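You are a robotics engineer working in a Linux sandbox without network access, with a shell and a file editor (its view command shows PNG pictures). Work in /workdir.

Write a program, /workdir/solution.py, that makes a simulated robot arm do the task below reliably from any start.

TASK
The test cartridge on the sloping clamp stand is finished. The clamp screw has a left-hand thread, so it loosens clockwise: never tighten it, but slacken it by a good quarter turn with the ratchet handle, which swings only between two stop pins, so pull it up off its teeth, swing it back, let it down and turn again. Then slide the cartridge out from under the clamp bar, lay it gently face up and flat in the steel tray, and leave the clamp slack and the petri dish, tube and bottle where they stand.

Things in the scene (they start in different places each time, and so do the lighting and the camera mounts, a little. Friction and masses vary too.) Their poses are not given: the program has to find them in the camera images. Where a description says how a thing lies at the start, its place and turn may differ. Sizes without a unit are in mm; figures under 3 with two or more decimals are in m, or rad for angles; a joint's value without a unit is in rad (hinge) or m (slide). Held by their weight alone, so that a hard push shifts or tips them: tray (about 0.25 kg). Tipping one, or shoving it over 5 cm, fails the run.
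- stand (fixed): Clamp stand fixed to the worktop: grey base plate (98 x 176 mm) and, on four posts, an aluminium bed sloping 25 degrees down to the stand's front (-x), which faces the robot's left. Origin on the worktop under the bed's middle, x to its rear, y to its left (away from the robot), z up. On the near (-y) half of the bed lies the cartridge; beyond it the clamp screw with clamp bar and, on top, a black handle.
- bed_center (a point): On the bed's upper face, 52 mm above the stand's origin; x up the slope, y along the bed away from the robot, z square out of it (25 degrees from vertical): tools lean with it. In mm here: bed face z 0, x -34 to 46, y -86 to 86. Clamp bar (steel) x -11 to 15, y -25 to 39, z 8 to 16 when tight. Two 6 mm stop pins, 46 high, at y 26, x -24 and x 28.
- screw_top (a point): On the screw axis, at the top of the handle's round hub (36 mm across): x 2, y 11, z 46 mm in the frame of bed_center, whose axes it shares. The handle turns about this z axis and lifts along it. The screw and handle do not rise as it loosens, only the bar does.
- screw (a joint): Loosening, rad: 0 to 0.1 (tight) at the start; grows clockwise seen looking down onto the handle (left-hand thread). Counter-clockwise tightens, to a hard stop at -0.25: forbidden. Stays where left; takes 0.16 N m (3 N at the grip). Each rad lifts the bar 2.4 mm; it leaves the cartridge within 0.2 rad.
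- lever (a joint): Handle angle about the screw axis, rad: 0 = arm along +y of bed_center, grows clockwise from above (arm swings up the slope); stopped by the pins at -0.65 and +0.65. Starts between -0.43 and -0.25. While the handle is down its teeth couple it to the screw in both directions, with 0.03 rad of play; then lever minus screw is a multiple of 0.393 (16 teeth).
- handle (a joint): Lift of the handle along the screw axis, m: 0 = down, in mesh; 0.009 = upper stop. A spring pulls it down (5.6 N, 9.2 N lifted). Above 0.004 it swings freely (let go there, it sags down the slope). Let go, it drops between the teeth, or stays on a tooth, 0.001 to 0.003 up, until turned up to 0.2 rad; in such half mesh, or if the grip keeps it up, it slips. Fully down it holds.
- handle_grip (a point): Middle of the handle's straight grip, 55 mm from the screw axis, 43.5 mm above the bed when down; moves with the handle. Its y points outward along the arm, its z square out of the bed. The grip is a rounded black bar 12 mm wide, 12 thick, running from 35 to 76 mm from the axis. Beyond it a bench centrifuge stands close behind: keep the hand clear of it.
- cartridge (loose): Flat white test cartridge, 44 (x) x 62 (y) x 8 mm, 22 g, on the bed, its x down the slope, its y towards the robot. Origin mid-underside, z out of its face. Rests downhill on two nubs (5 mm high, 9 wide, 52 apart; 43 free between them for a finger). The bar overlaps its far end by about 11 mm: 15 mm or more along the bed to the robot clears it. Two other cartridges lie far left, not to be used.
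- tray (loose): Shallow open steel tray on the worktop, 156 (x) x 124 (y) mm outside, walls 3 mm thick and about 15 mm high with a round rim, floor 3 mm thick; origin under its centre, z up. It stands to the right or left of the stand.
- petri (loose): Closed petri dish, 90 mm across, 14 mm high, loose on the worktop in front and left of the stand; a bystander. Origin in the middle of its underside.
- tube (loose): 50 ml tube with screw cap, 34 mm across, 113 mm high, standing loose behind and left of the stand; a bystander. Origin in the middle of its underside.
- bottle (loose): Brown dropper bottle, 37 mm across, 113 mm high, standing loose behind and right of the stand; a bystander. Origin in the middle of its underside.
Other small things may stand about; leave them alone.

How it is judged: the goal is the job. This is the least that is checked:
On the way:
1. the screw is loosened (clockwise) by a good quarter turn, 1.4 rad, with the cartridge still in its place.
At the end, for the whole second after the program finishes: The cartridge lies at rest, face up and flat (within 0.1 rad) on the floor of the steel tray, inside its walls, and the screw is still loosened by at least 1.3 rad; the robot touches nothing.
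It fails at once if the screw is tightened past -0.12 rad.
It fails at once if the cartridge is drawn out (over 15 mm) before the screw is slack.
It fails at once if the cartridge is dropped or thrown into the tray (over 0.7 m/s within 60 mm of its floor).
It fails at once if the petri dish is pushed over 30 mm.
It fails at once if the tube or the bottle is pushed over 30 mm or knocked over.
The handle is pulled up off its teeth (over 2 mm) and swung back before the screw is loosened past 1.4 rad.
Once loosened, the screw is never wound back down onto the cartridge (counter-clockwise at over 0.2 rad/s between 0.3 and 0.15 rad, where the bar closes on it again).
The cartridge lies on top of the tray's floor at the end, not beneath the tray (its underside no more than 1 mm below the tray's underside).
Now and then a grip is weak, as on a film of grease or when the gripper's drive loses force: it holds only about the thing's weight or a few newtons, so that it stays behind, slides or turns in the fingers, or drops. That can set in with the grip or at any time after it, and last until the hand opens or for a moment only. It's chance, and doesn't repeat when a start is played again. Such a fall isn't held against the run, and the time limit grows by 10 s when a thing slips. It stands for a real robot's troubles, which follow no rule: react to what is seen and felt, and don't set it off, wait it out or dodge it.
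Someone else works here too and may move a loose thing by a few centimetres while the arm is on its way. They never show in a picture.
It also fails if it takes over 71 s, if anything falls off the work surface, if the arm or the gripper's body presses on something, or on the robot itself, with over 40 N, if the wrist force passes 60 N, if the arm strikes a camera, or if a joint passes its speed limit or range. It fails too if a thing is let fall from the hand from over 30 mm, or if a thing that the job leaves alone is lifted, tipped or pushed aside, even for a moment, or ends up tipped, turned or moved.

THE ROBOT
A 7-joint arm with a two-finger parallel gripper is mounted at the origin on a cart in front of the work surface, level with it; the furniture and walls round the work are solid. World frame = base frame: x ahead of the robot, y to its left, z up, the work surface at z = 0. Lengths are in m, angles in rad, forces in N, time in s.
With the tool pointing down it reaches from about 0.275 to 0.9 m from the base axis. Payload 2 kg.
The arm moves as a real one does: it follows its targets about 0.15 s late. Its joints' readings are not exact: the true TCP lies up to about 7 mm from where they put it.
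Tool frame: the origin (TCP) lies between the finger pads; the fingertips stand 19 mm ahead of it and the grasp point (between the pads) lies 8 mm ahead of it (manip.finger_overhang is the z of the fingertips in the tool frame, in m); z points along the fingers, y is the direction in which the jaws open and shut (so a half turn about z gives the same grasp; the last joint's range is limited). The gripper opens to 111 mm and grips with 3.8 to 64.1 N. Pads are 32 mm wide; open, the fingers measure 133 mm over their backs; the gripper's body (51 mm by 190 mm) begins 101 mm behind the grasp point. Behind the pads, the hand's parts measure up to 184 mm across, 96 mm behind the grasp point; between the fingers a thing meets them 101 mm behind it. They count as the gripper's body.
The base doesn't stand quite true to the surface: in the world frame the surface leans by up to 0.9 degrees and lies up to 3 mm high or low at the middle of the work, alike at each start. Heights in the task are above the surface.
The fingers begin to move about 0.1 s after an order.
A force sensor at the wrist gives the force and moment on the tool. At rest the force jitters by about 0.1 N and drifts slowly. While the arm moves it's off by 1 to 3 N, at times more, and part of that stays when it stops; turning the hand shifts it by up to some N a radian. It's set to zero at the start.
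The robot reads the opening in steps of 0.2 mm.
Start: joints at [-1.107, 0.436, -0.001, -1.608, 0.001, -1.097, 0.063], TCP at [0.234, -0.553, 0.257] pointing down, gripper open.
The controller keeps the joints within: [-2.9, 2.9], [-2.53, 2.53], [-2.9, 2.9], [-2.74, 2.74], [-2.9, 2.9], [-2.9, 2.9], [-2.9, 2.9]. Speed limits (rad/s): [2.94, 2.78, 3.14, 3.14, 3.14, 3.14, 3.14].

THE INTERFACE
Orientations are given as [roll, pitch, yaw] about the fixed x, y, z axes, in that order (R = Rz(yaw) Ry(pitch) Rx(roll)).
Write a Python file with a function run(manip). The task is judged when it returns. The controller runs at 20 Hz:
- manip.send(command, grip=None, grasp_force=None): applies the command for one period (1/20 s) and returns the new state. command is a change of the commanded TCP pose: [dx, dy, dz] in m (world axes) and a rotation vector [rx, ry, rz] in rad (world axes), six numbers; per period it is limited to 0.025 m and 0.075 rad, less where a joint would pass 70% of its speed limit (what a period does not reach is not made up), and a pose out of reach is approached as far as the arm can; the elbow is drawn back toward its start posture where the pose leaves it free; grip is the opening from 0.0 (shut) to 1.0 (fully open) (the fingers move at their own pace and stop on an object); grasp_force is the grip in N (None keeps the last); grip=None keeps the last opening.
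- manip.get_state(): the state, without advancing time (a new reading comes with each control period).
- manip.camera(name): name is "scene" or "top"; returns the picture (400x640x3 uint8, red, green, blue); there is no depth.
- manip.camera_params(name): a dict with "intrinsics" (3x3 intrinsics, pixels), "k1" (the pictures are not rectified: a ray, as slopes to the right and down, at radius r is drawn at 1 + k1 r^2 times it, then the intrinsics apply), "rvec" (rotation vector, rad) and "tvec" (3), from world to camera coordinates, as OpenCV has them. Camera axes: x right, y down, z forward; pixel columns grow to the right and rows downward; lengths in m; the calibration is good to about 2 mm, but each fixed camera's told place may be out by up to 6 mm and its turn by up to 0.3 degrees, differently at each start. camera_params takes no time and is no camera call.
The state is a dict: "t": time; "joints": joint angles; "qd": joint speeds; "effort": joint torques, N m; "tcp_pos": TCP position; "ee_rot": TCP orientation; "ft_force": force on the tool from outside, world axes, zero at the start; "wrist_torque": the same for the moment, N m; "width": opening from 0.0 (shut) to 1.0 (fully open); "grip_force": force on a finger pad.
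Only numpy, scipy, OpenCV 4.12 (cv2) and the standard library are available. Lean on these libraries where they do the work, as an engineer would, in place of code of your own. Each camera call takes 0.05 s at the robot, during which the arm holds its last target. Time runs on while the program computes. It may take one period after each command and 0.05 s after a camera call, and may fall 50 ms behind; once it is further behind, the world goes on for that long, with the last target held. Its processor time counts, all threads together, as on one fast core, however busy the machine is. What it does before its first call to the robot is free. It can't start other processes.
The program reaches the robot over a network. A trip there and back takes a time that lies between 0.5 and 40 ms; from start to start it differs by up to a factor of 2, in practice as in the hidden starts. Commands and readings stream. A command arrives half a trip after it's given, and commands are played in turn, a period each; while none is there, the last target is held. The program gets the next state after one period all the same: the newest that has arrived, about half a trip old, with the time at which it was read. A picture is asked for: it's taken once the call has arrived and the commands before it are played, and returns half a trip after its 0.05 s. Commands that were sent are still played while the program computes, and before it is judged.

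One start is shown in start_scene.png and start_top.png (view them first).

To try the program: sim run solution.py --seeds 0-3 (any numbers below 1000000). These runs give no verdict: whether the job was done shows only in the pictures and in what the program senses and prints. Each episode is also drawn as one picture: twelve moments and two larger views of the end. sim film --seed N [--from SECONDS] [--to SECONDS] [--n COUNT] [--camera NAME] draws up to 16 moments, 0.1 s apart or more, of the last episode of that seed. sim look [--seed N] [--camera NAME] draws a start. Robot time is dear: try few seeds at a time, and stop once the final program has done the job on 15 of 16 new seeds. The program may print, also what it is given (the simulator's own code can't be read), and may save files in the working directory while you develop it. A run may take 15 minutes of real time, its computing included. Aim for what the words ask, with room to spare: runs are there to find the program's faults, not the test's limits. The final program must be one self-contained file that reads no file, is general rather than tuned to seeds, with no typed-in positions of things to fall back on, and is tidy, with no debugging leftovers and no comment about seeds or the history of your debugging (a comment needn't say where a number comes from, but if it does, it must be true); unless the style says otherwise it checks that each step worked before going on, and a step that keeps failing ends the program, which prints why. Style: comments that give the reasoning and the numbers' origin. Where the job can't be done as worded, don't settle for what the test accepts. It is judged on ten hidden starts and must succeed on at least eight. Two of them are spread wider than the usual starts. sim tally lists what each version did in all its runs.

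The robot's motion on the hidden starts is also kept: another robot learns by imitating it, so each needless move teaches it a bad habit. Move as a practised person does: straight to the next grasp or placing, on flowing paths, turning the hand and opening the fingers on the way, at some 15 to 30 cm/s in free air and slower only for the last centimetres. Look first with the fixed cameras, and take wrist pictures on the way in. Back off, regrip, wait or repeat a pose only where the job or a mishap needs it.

View /workdir/start_scene.png

View /workdir/start_top.png

```bash
cd /workdir; ls -la; sim --help; sim run --help; sim look --help; sim film --help; nproc; python3 -c "import cv2,scipy;print(cv2.__version__,scipy.__version__)"; pip list 2>/dev/null
```

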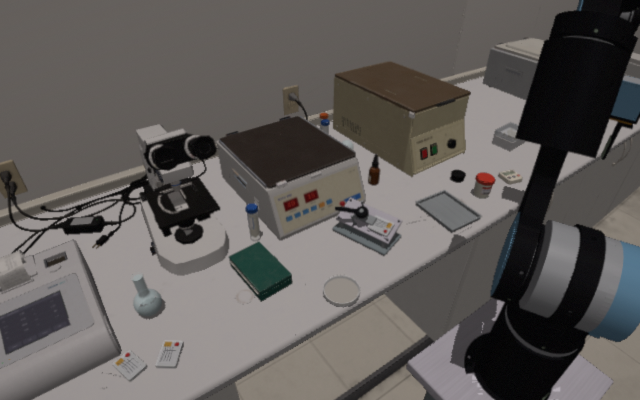

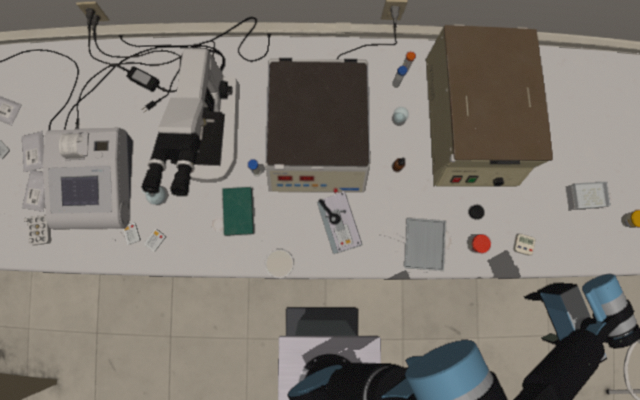

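```text
total 636
drwxr-xr-x  3 agent agent   4096 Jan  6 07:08 .
drwxr-xr-x 23 root  root    4096 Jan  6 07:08 ..
drwxr-xr-x  2 agent agent   4096 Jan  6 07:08 pics
-rw-r--r--  1 agent agent 309715 Jan  1  1970 start_scene.png
-rw-r--r--  1 agent agent 325335 Jan  1  1970 start_top.png
usage: sim [-h] {run,look,film,tally} ...

positional arguments:
  {run,look,film,tally}

options:
  -h, --help            show this help message and exit
usage: sim run [-h] [--seeds SEEDS] [--film] program

positional arguments:
  program

options:
  -h, --help     show this help message and exit
  --seeds SEEDS
  --film
usage: sim look [-h] [--seed SEED] [--camera CAMERA]

options:
  -h, --help       show this help message and exit
  --seed SEED
  --camera CAMERA
usage: sim film [-h] [--seed SEED] [--from START] [--to STOP] [--n N]
                [--camera CAMERA]

options:
  -h, --help       show this help message and exit
  --seed SEED
  --from START
  --to STOP
  --n N
  --camera CAMERA
4
4.12.0 1.16.1
```

```bash
cd /workdir; mkdir -p data; cat > cap.py <<'E'
import numpy as np, pickle, os, time
def run(manip):
    d={}
    for c in ("scene","top"):
        d[c]=manip.camera(c); d[c+"_p"]=manip.camera_params(c)
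    d["st"]=manip.get_state()
    print(d["st"]); print(d["scene_p"],d["top_p"], manip.finger_overhang, [a for a in dir(manip) if a[0]!='_'])
    pickle.dump(d,open("/workdir/data/cap_%d.pkl"%(time.time()*1000),"wb"))
E
time sim run cap.py --seeds 0-1; ls data pics; time sim look --seed 2; sim tally
```

```text
seed 0: ran (1.42 s)
  peaks (forces smoothed over 0.04 s; joint_speed as a share of its limit): {'wrist_N': 0.02, 'joint_speed': 0.0}
  printed:
    {'t': 0.125, 'joints': array([-1.10658625e+00,  4.36962871e-01, -1.12718160e-03, -1.60901785e+00,
            7.17928730e-04, -1.09714266e+00,  6.30044292e-02]), 'qd': array([ 0.00122371, -0.00069554, -0.00160959,  0.00103739, -0.00114218,
           -0.00018154, -0.00042573]), 'effort': array([ -0.11860325, -38.66401049,  -2.01396556,  14.11429634,
            -0.70212572,   0.04645378,   0.04889588]), 'tcp_pos': array([ 0.23344049, -0.55221822,  0.25675942]), 'ee_rot': array([-3.14152796e+00,  1.53755936e-03, -1.17094023e+00]), 'ft_force': array([ 0.04220419, -0.04101135,  0.05136586]), 'wrist_torque': array([-0.00400749, -0.00048021,  0.00740035]), 'grip_force': 0.0, 'width': 0.9995952509444145}
    {'intrinsics': array([[392.48886023,   0.        , 321.33458413],
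           [  0.        , 392.48886023, 204.12057213],
           [  0.        ,   0.        ,   1.        ]]), 'k1': -0.08137138364240443, 'rvec': array([ 1.08950556, -2.26997645,  1.07179656]), 'tvec': array([0.37934844, 0.30890455, 0.7844197 ])} {'intrinsics': array([[438.5973517 ,   0.        , 313.70982917],
           [  0.        , 438.5973517 , 195.1488411 ],
           [  0.        ,   0.        ,   1.        ]]), 'k1': -0.12281273067407736, 'rvec': array([ 2.14249214, -2.1381489 ,  0.15122272]), 'tvec': array([0.07637229, 0.59375098, 1.30829479])} 0.019 ['IKError', 'camera', 'camera_params', 'finger_overhang', 'get_state', 'send']
seed 1: ran (1.42 s)
  peaks (forces smoothed over 0.04 s; joint_speed as a share of its limit): {'wrist_N': 0.02, 'joint_speed': 0.0}
  printed:
    {'t': 0.1167, 'joints': array([-1.10659157e+00,  4.36963855e-01, -1.12877494e-03, -1.60902138e+00,
            7.29918059e-04, -1.09714912e+00,  6.30011957e-02]), 'qd': array([-1.71131699e-05,  4.56092982e-04,  6.03460520e-04,  1.25646985e-03,
            9.02142195e-04, -3.42625331e-04, -4.58930175e-04]), 'effort': array([-1.44908391e-01, -3.86621230e+01, -2.02507503e+00,  1.40580719e+01,
           -7.10961106e-01,  2.30999923e-02, -8.46934229e-02]), 'tcp_pos': array([ 0.23343793, -0.5522142 ,  0.25675707]), 'ee_rot': array([-3.14151868e+00,  1.54913564e-03, -1.17094923e+00]), 'ft_force': array([ 0.14666433, -0.0006873 , -0.05566161]), 'wrist_torque': array([ 0.00547712,  0.00651979, -0.01004605]), 'grip_force': 0.0, 'width': 0.9995952509444145}
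    {'intrinsics': array([[392.48886023,   0.        , 321.33458413],
           [  0.        , 392.48886023, 204.12057213],
           [  0.        ,   0.        ,   1.        ]]), 'k1': -0.08137138364240443, 'rvec': array([ 1.14752934, -2.23518993,  1.07091301]), 'tvec': array([0.4099352 , 0.33034332, 0.77363331])} {'intrinsics': array([[438.5973517 ,   0.        , 313.70982917],
           [  0.        , 438.5973517 , 195.1488411 ],
           [  0.        ,   0.        ,   1.        ]]), 'k1': -0.12281273067407736, 'rvec': array([ 2.13398282, -2.17604874,  0.12940367]), 'tvec': array([0.07127174, 0.55916562, 1.31837021])} 0.019 ['IKError', 'camera', 'camera_params', 'finger_overhang', 'get_state', 'send']
2 run
data:
cap_1799219309079.pkl
cap_1799219309101.pkl

pics:
picture: /workdir/pics/look_1.png
version 1, cap.py: 2 runs, on seeds 0-1; peak wrist force 0 N, highest fall 0 mm, largest shift of a thing to be left alone 0 mm
The program as it stands hasn't run.

real	0m4.199s
user	0m0.019s
sys	0m0.008s

real	0m1.930s
user	0m0.018s
sys	0m0.004s
```

```bash
cd /workdir; for s in 0 1 2 3 4 5 6 7; do for c in top scene; do sim look --seed $s --camera $c; done; done; ls pics; python3 -c "
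import cv2
for i in (1,2,3): print(cv2.imread('pics/look_%d.png'%i).shape)"; sim look --camera wrist
```

View /workdir/pics/look_1.png

```text
picture: /workdir/pics/look_2.png
picture: /workdir/pics/look_3.png
picture: /workdir/pics/look_4.png
picture: /workdir/pics/look_5.png
picture: /workdir/pics/look_6.png
picture: /workdir/pics/look_7.png
picture: /workdir/pics/look_8.png
picture: /workdir/pics/look_9.png
picture: /workdir/pics/look_10.png
picture: /workdir/pics/look_11.png
picture: /workdir/pics/look_12.png
picture: /workdir/pics/look_13.png
picture: /workdir/pics/look_14.png
picture: /workdir/pics/look_15.png
picture: /workdir/pics/look_16.png
picture: /workdir/pics/look_17.png
look_1.png
look_10.png
look_11.png
look_12.png
look_13.png
look_14.png
look_15.png
look_16.png
look_17.png
look_2.png
look_3.png
look_4.png
look_5.png
look_6.png
look_7.png
look_8.png
look_9.png
(400, 640, 3)
(400, 640, 3)
(400, 640, 3)
refused: cameras: scene, top
```

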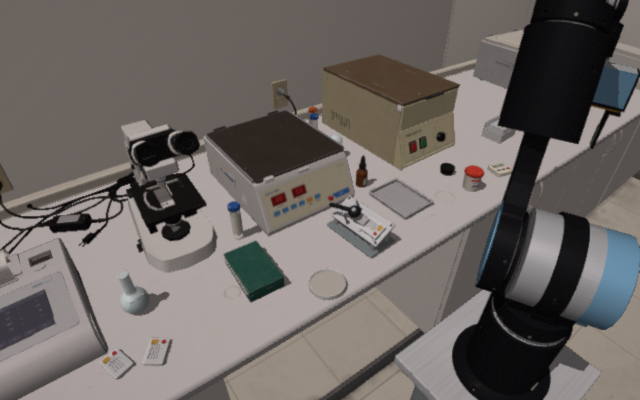

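```bash
cd /workdir; rm data/*; cat > cap.py <<'E'
import numpy as np, pickle, os, time, glob
def run(manip):
    d={}
    for c in ("scene","top"):
        d[c]=[manip.camera(c) for i in range(2)]; d[c+"_p"]=manip.camera_params(c)
    n=len(glob.glob("/workdir/data/cap_*.pkl"))
    pickle.dump(d,open("/workdir/data/cap_%02d.pkl"%n,"wb"))
E
for s in $(seq 0 15); do sim run cap.py --seeds $s | head -1; done
cat > mont.py <<'E'
import pickle,cv2,numpy as np,glob
fs=sorted(glob.glob('data/cap_*.pkl'))
def pr(p,X): return cv2.projectPoints(np.array([X],float),p['rvec'],p['tvec'],p['intrinsics'],np.array([p['k1'],0,0,0]))[0].ravel()
for c in ('top','scene'):
    T=[]
    for f in fs:
        d=pickle.load(open(f,'rb')); p=d[c+'_p']
        u,v=pr(p,[0.5,0,0]).astype(int)
        T.append(cv2.resize(d[c][0][v-70:v+70,u-130:u+130,::-1],None,fx=1.8,fy=1.8,interpolation=cv2.INTER_CUBIC))
    R=cv2.Rodrigues(p['rvec'])[0]; print(c,-R.T@p['tvec'], np.std(d[c][0].astype(float)-d[c][1]))
    cv2.imwrite('m_%s.png'%c,np.vstack([np.hstack(T[i:i+4]) for i in range(0,16,4)]))
E
python3 mont.py
```

View /workdir/m_top.png

View /workdir/m_scene.png

```text
seed 0: ran (1.55 s)
seed 1: ran (1.52 s)
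seed 2: ran (1.53 s)
seed 3: ran (1.54 s)
seed 4: ran (1.53 s)
seed 5: ran (1.53 s)
seed 6: ran (1.54 s)
seed 7: ran (1.54 s)
seed 8: ran (1.53 s)
seed 9: ran (1.53 s)
seed 10: ran (1.54 s)
seed 11: ran (1.54 s)
seed 12: ran (1.55 s)
seed 13: ran (1.54 s)
seed 14: ran (1.55 s)
seed 15: ran (1.52 s)
top [0.37262287 0.03882976 1.3750181 ] 1.2452156904963454
scene [-0.12839823  0.55413159  0.73873591] 1.020892139933485
```

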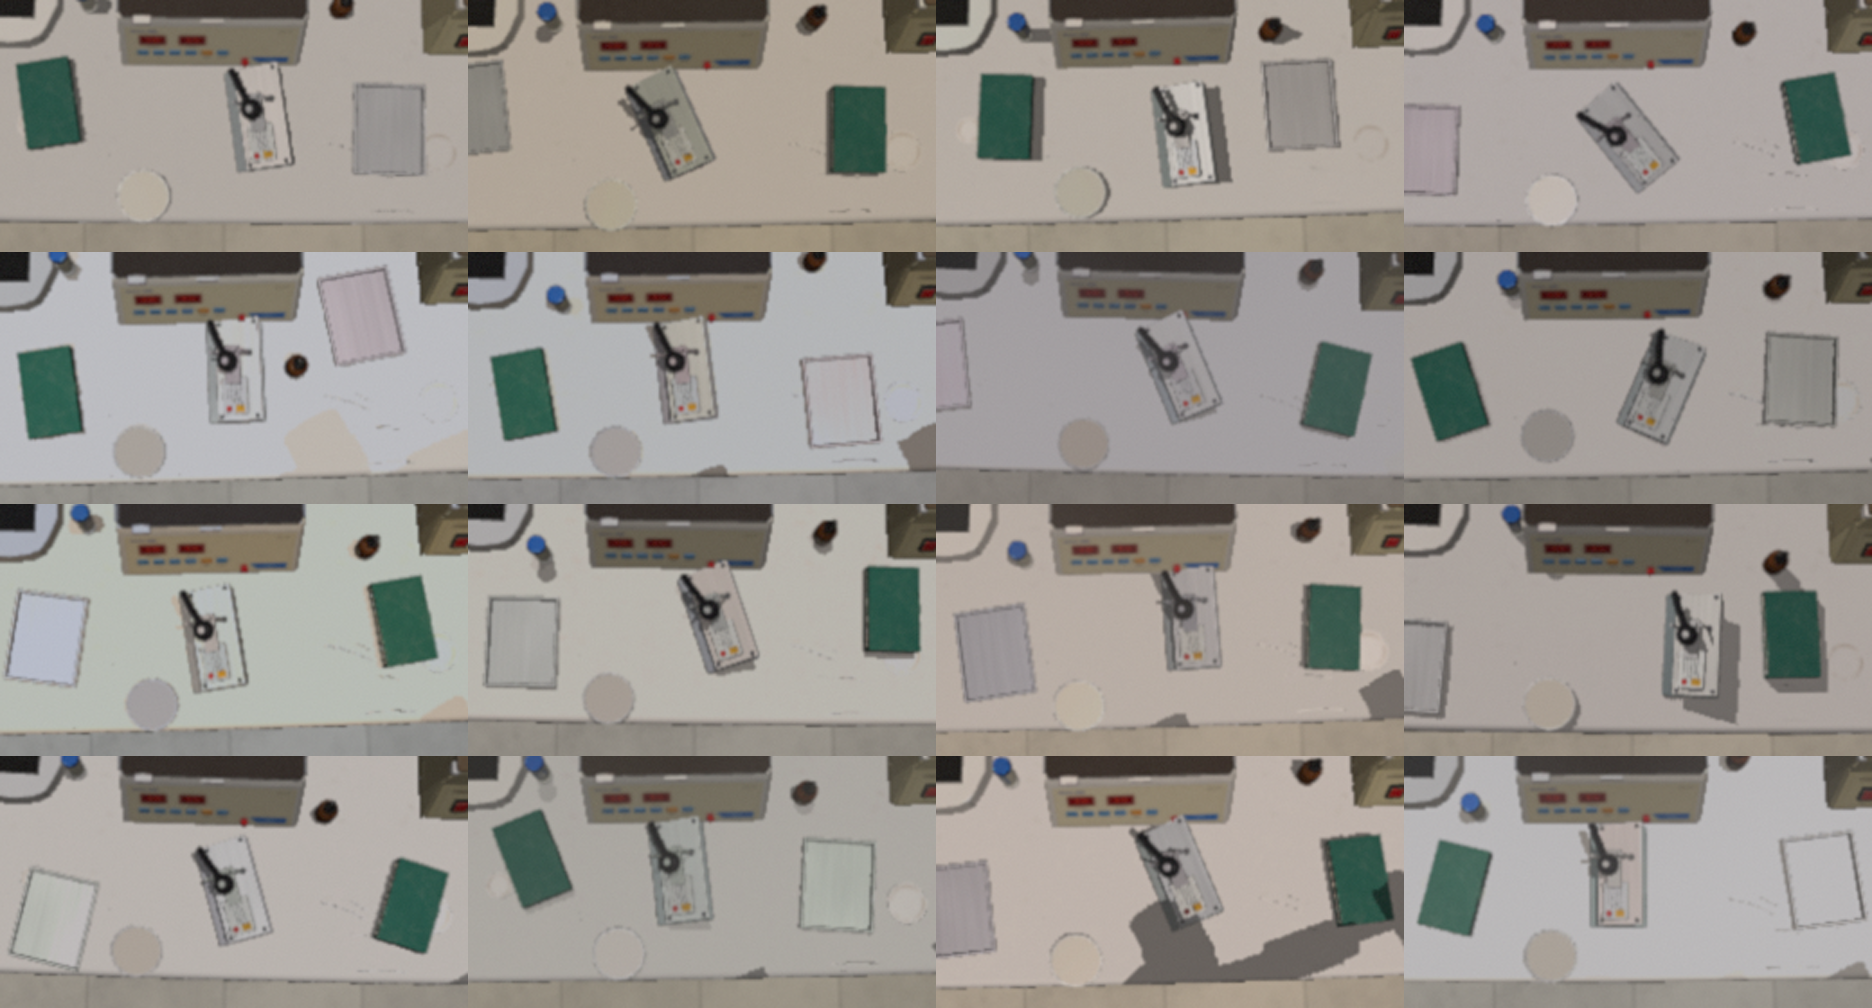

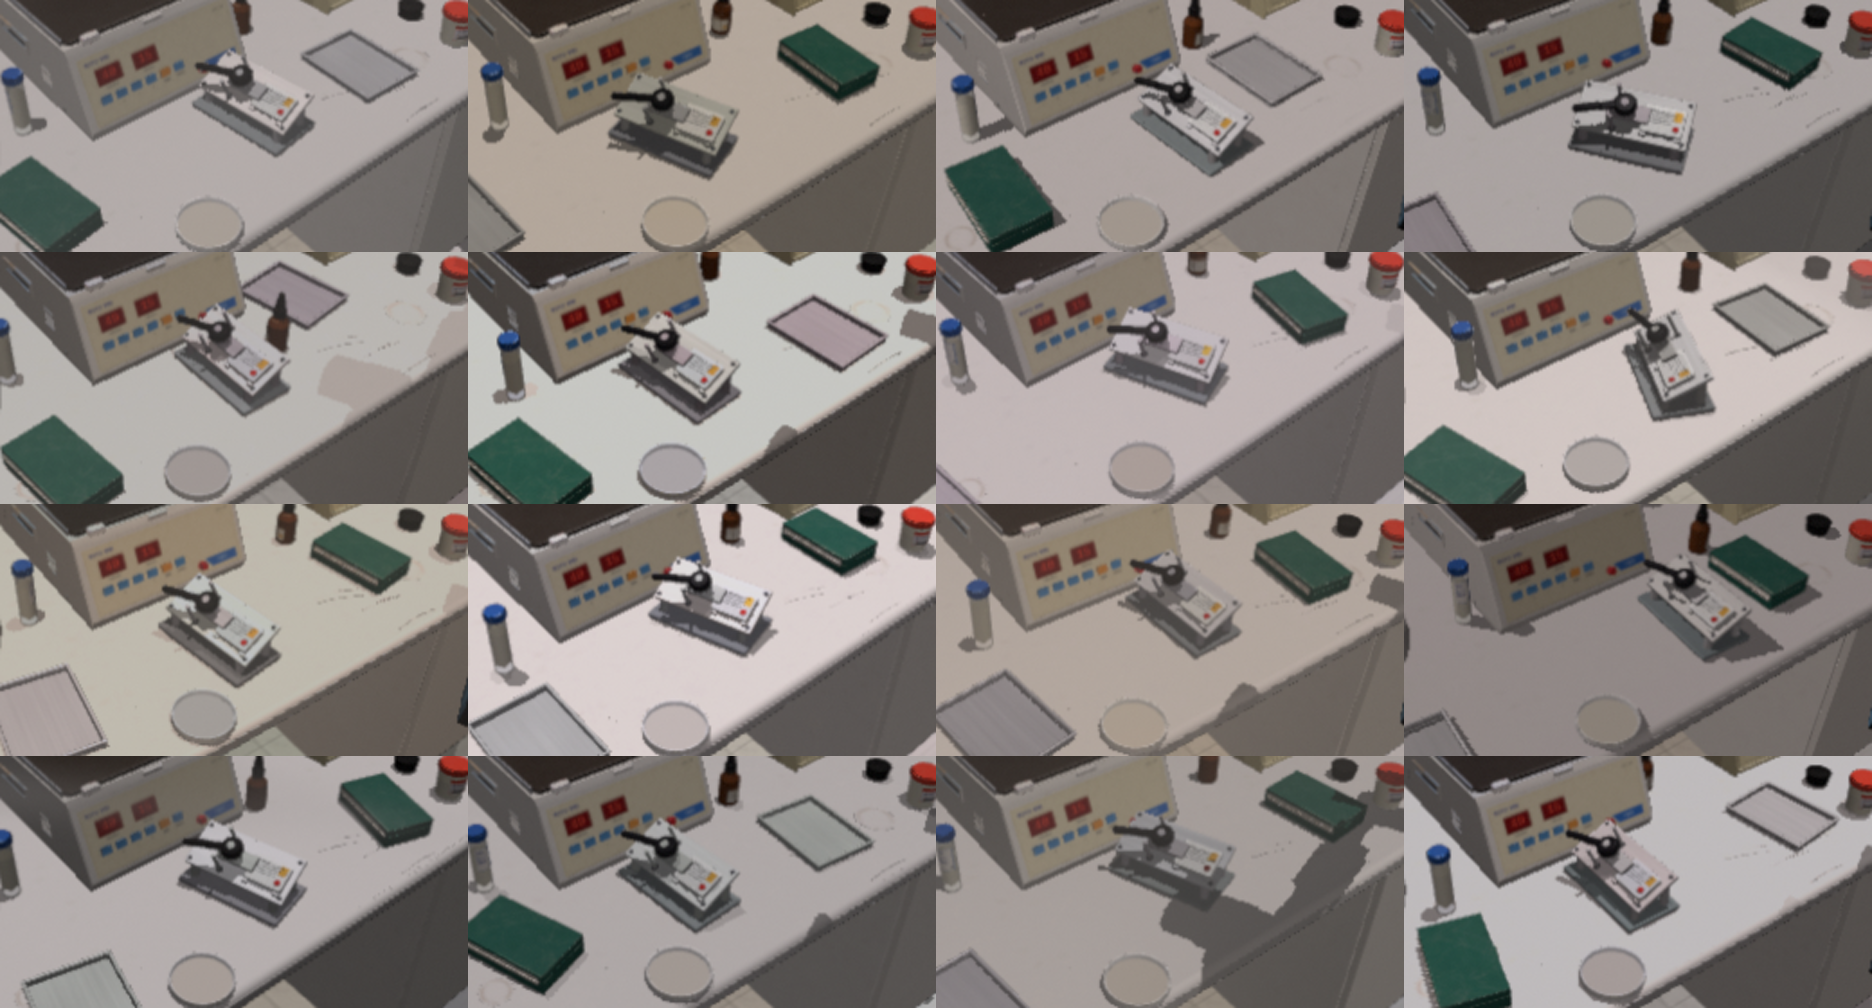

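```bash
cd /workdir; cat > zoom.py <<'E'
import pickle,cv2,numpy as np,glob
def pr(p,X): return cv2.projectPoints(np.array([X],float),p['rvec'],p['tvec'],p['intrinsics'],np.array([p['k1'],0,0,0]))[0].ravel()
rows=[]
for c in ('top','scene'):
    T=[]
    for i,y in ((2,-.03),(5,0.02),(7,-.03)):
        d=pickle.load(open('data/cap_%02d.pkl'%i,'rb')); p=d[c+'_p']
        u,v=pr(p,[0.5,y,0.05]).astype(int)
        T.append(cv2.resize(d[c][0][v-42:v+42,u-42:u+42,::-1],None,fx=7,fy=7,interpolation=cv2.INTER_CUBIC))
    rows.append(np.hstack(T))
cv2.imwrite('z.png',np.vstack(rows))
E
python3 zoom.py
```

View /workdir/z.png

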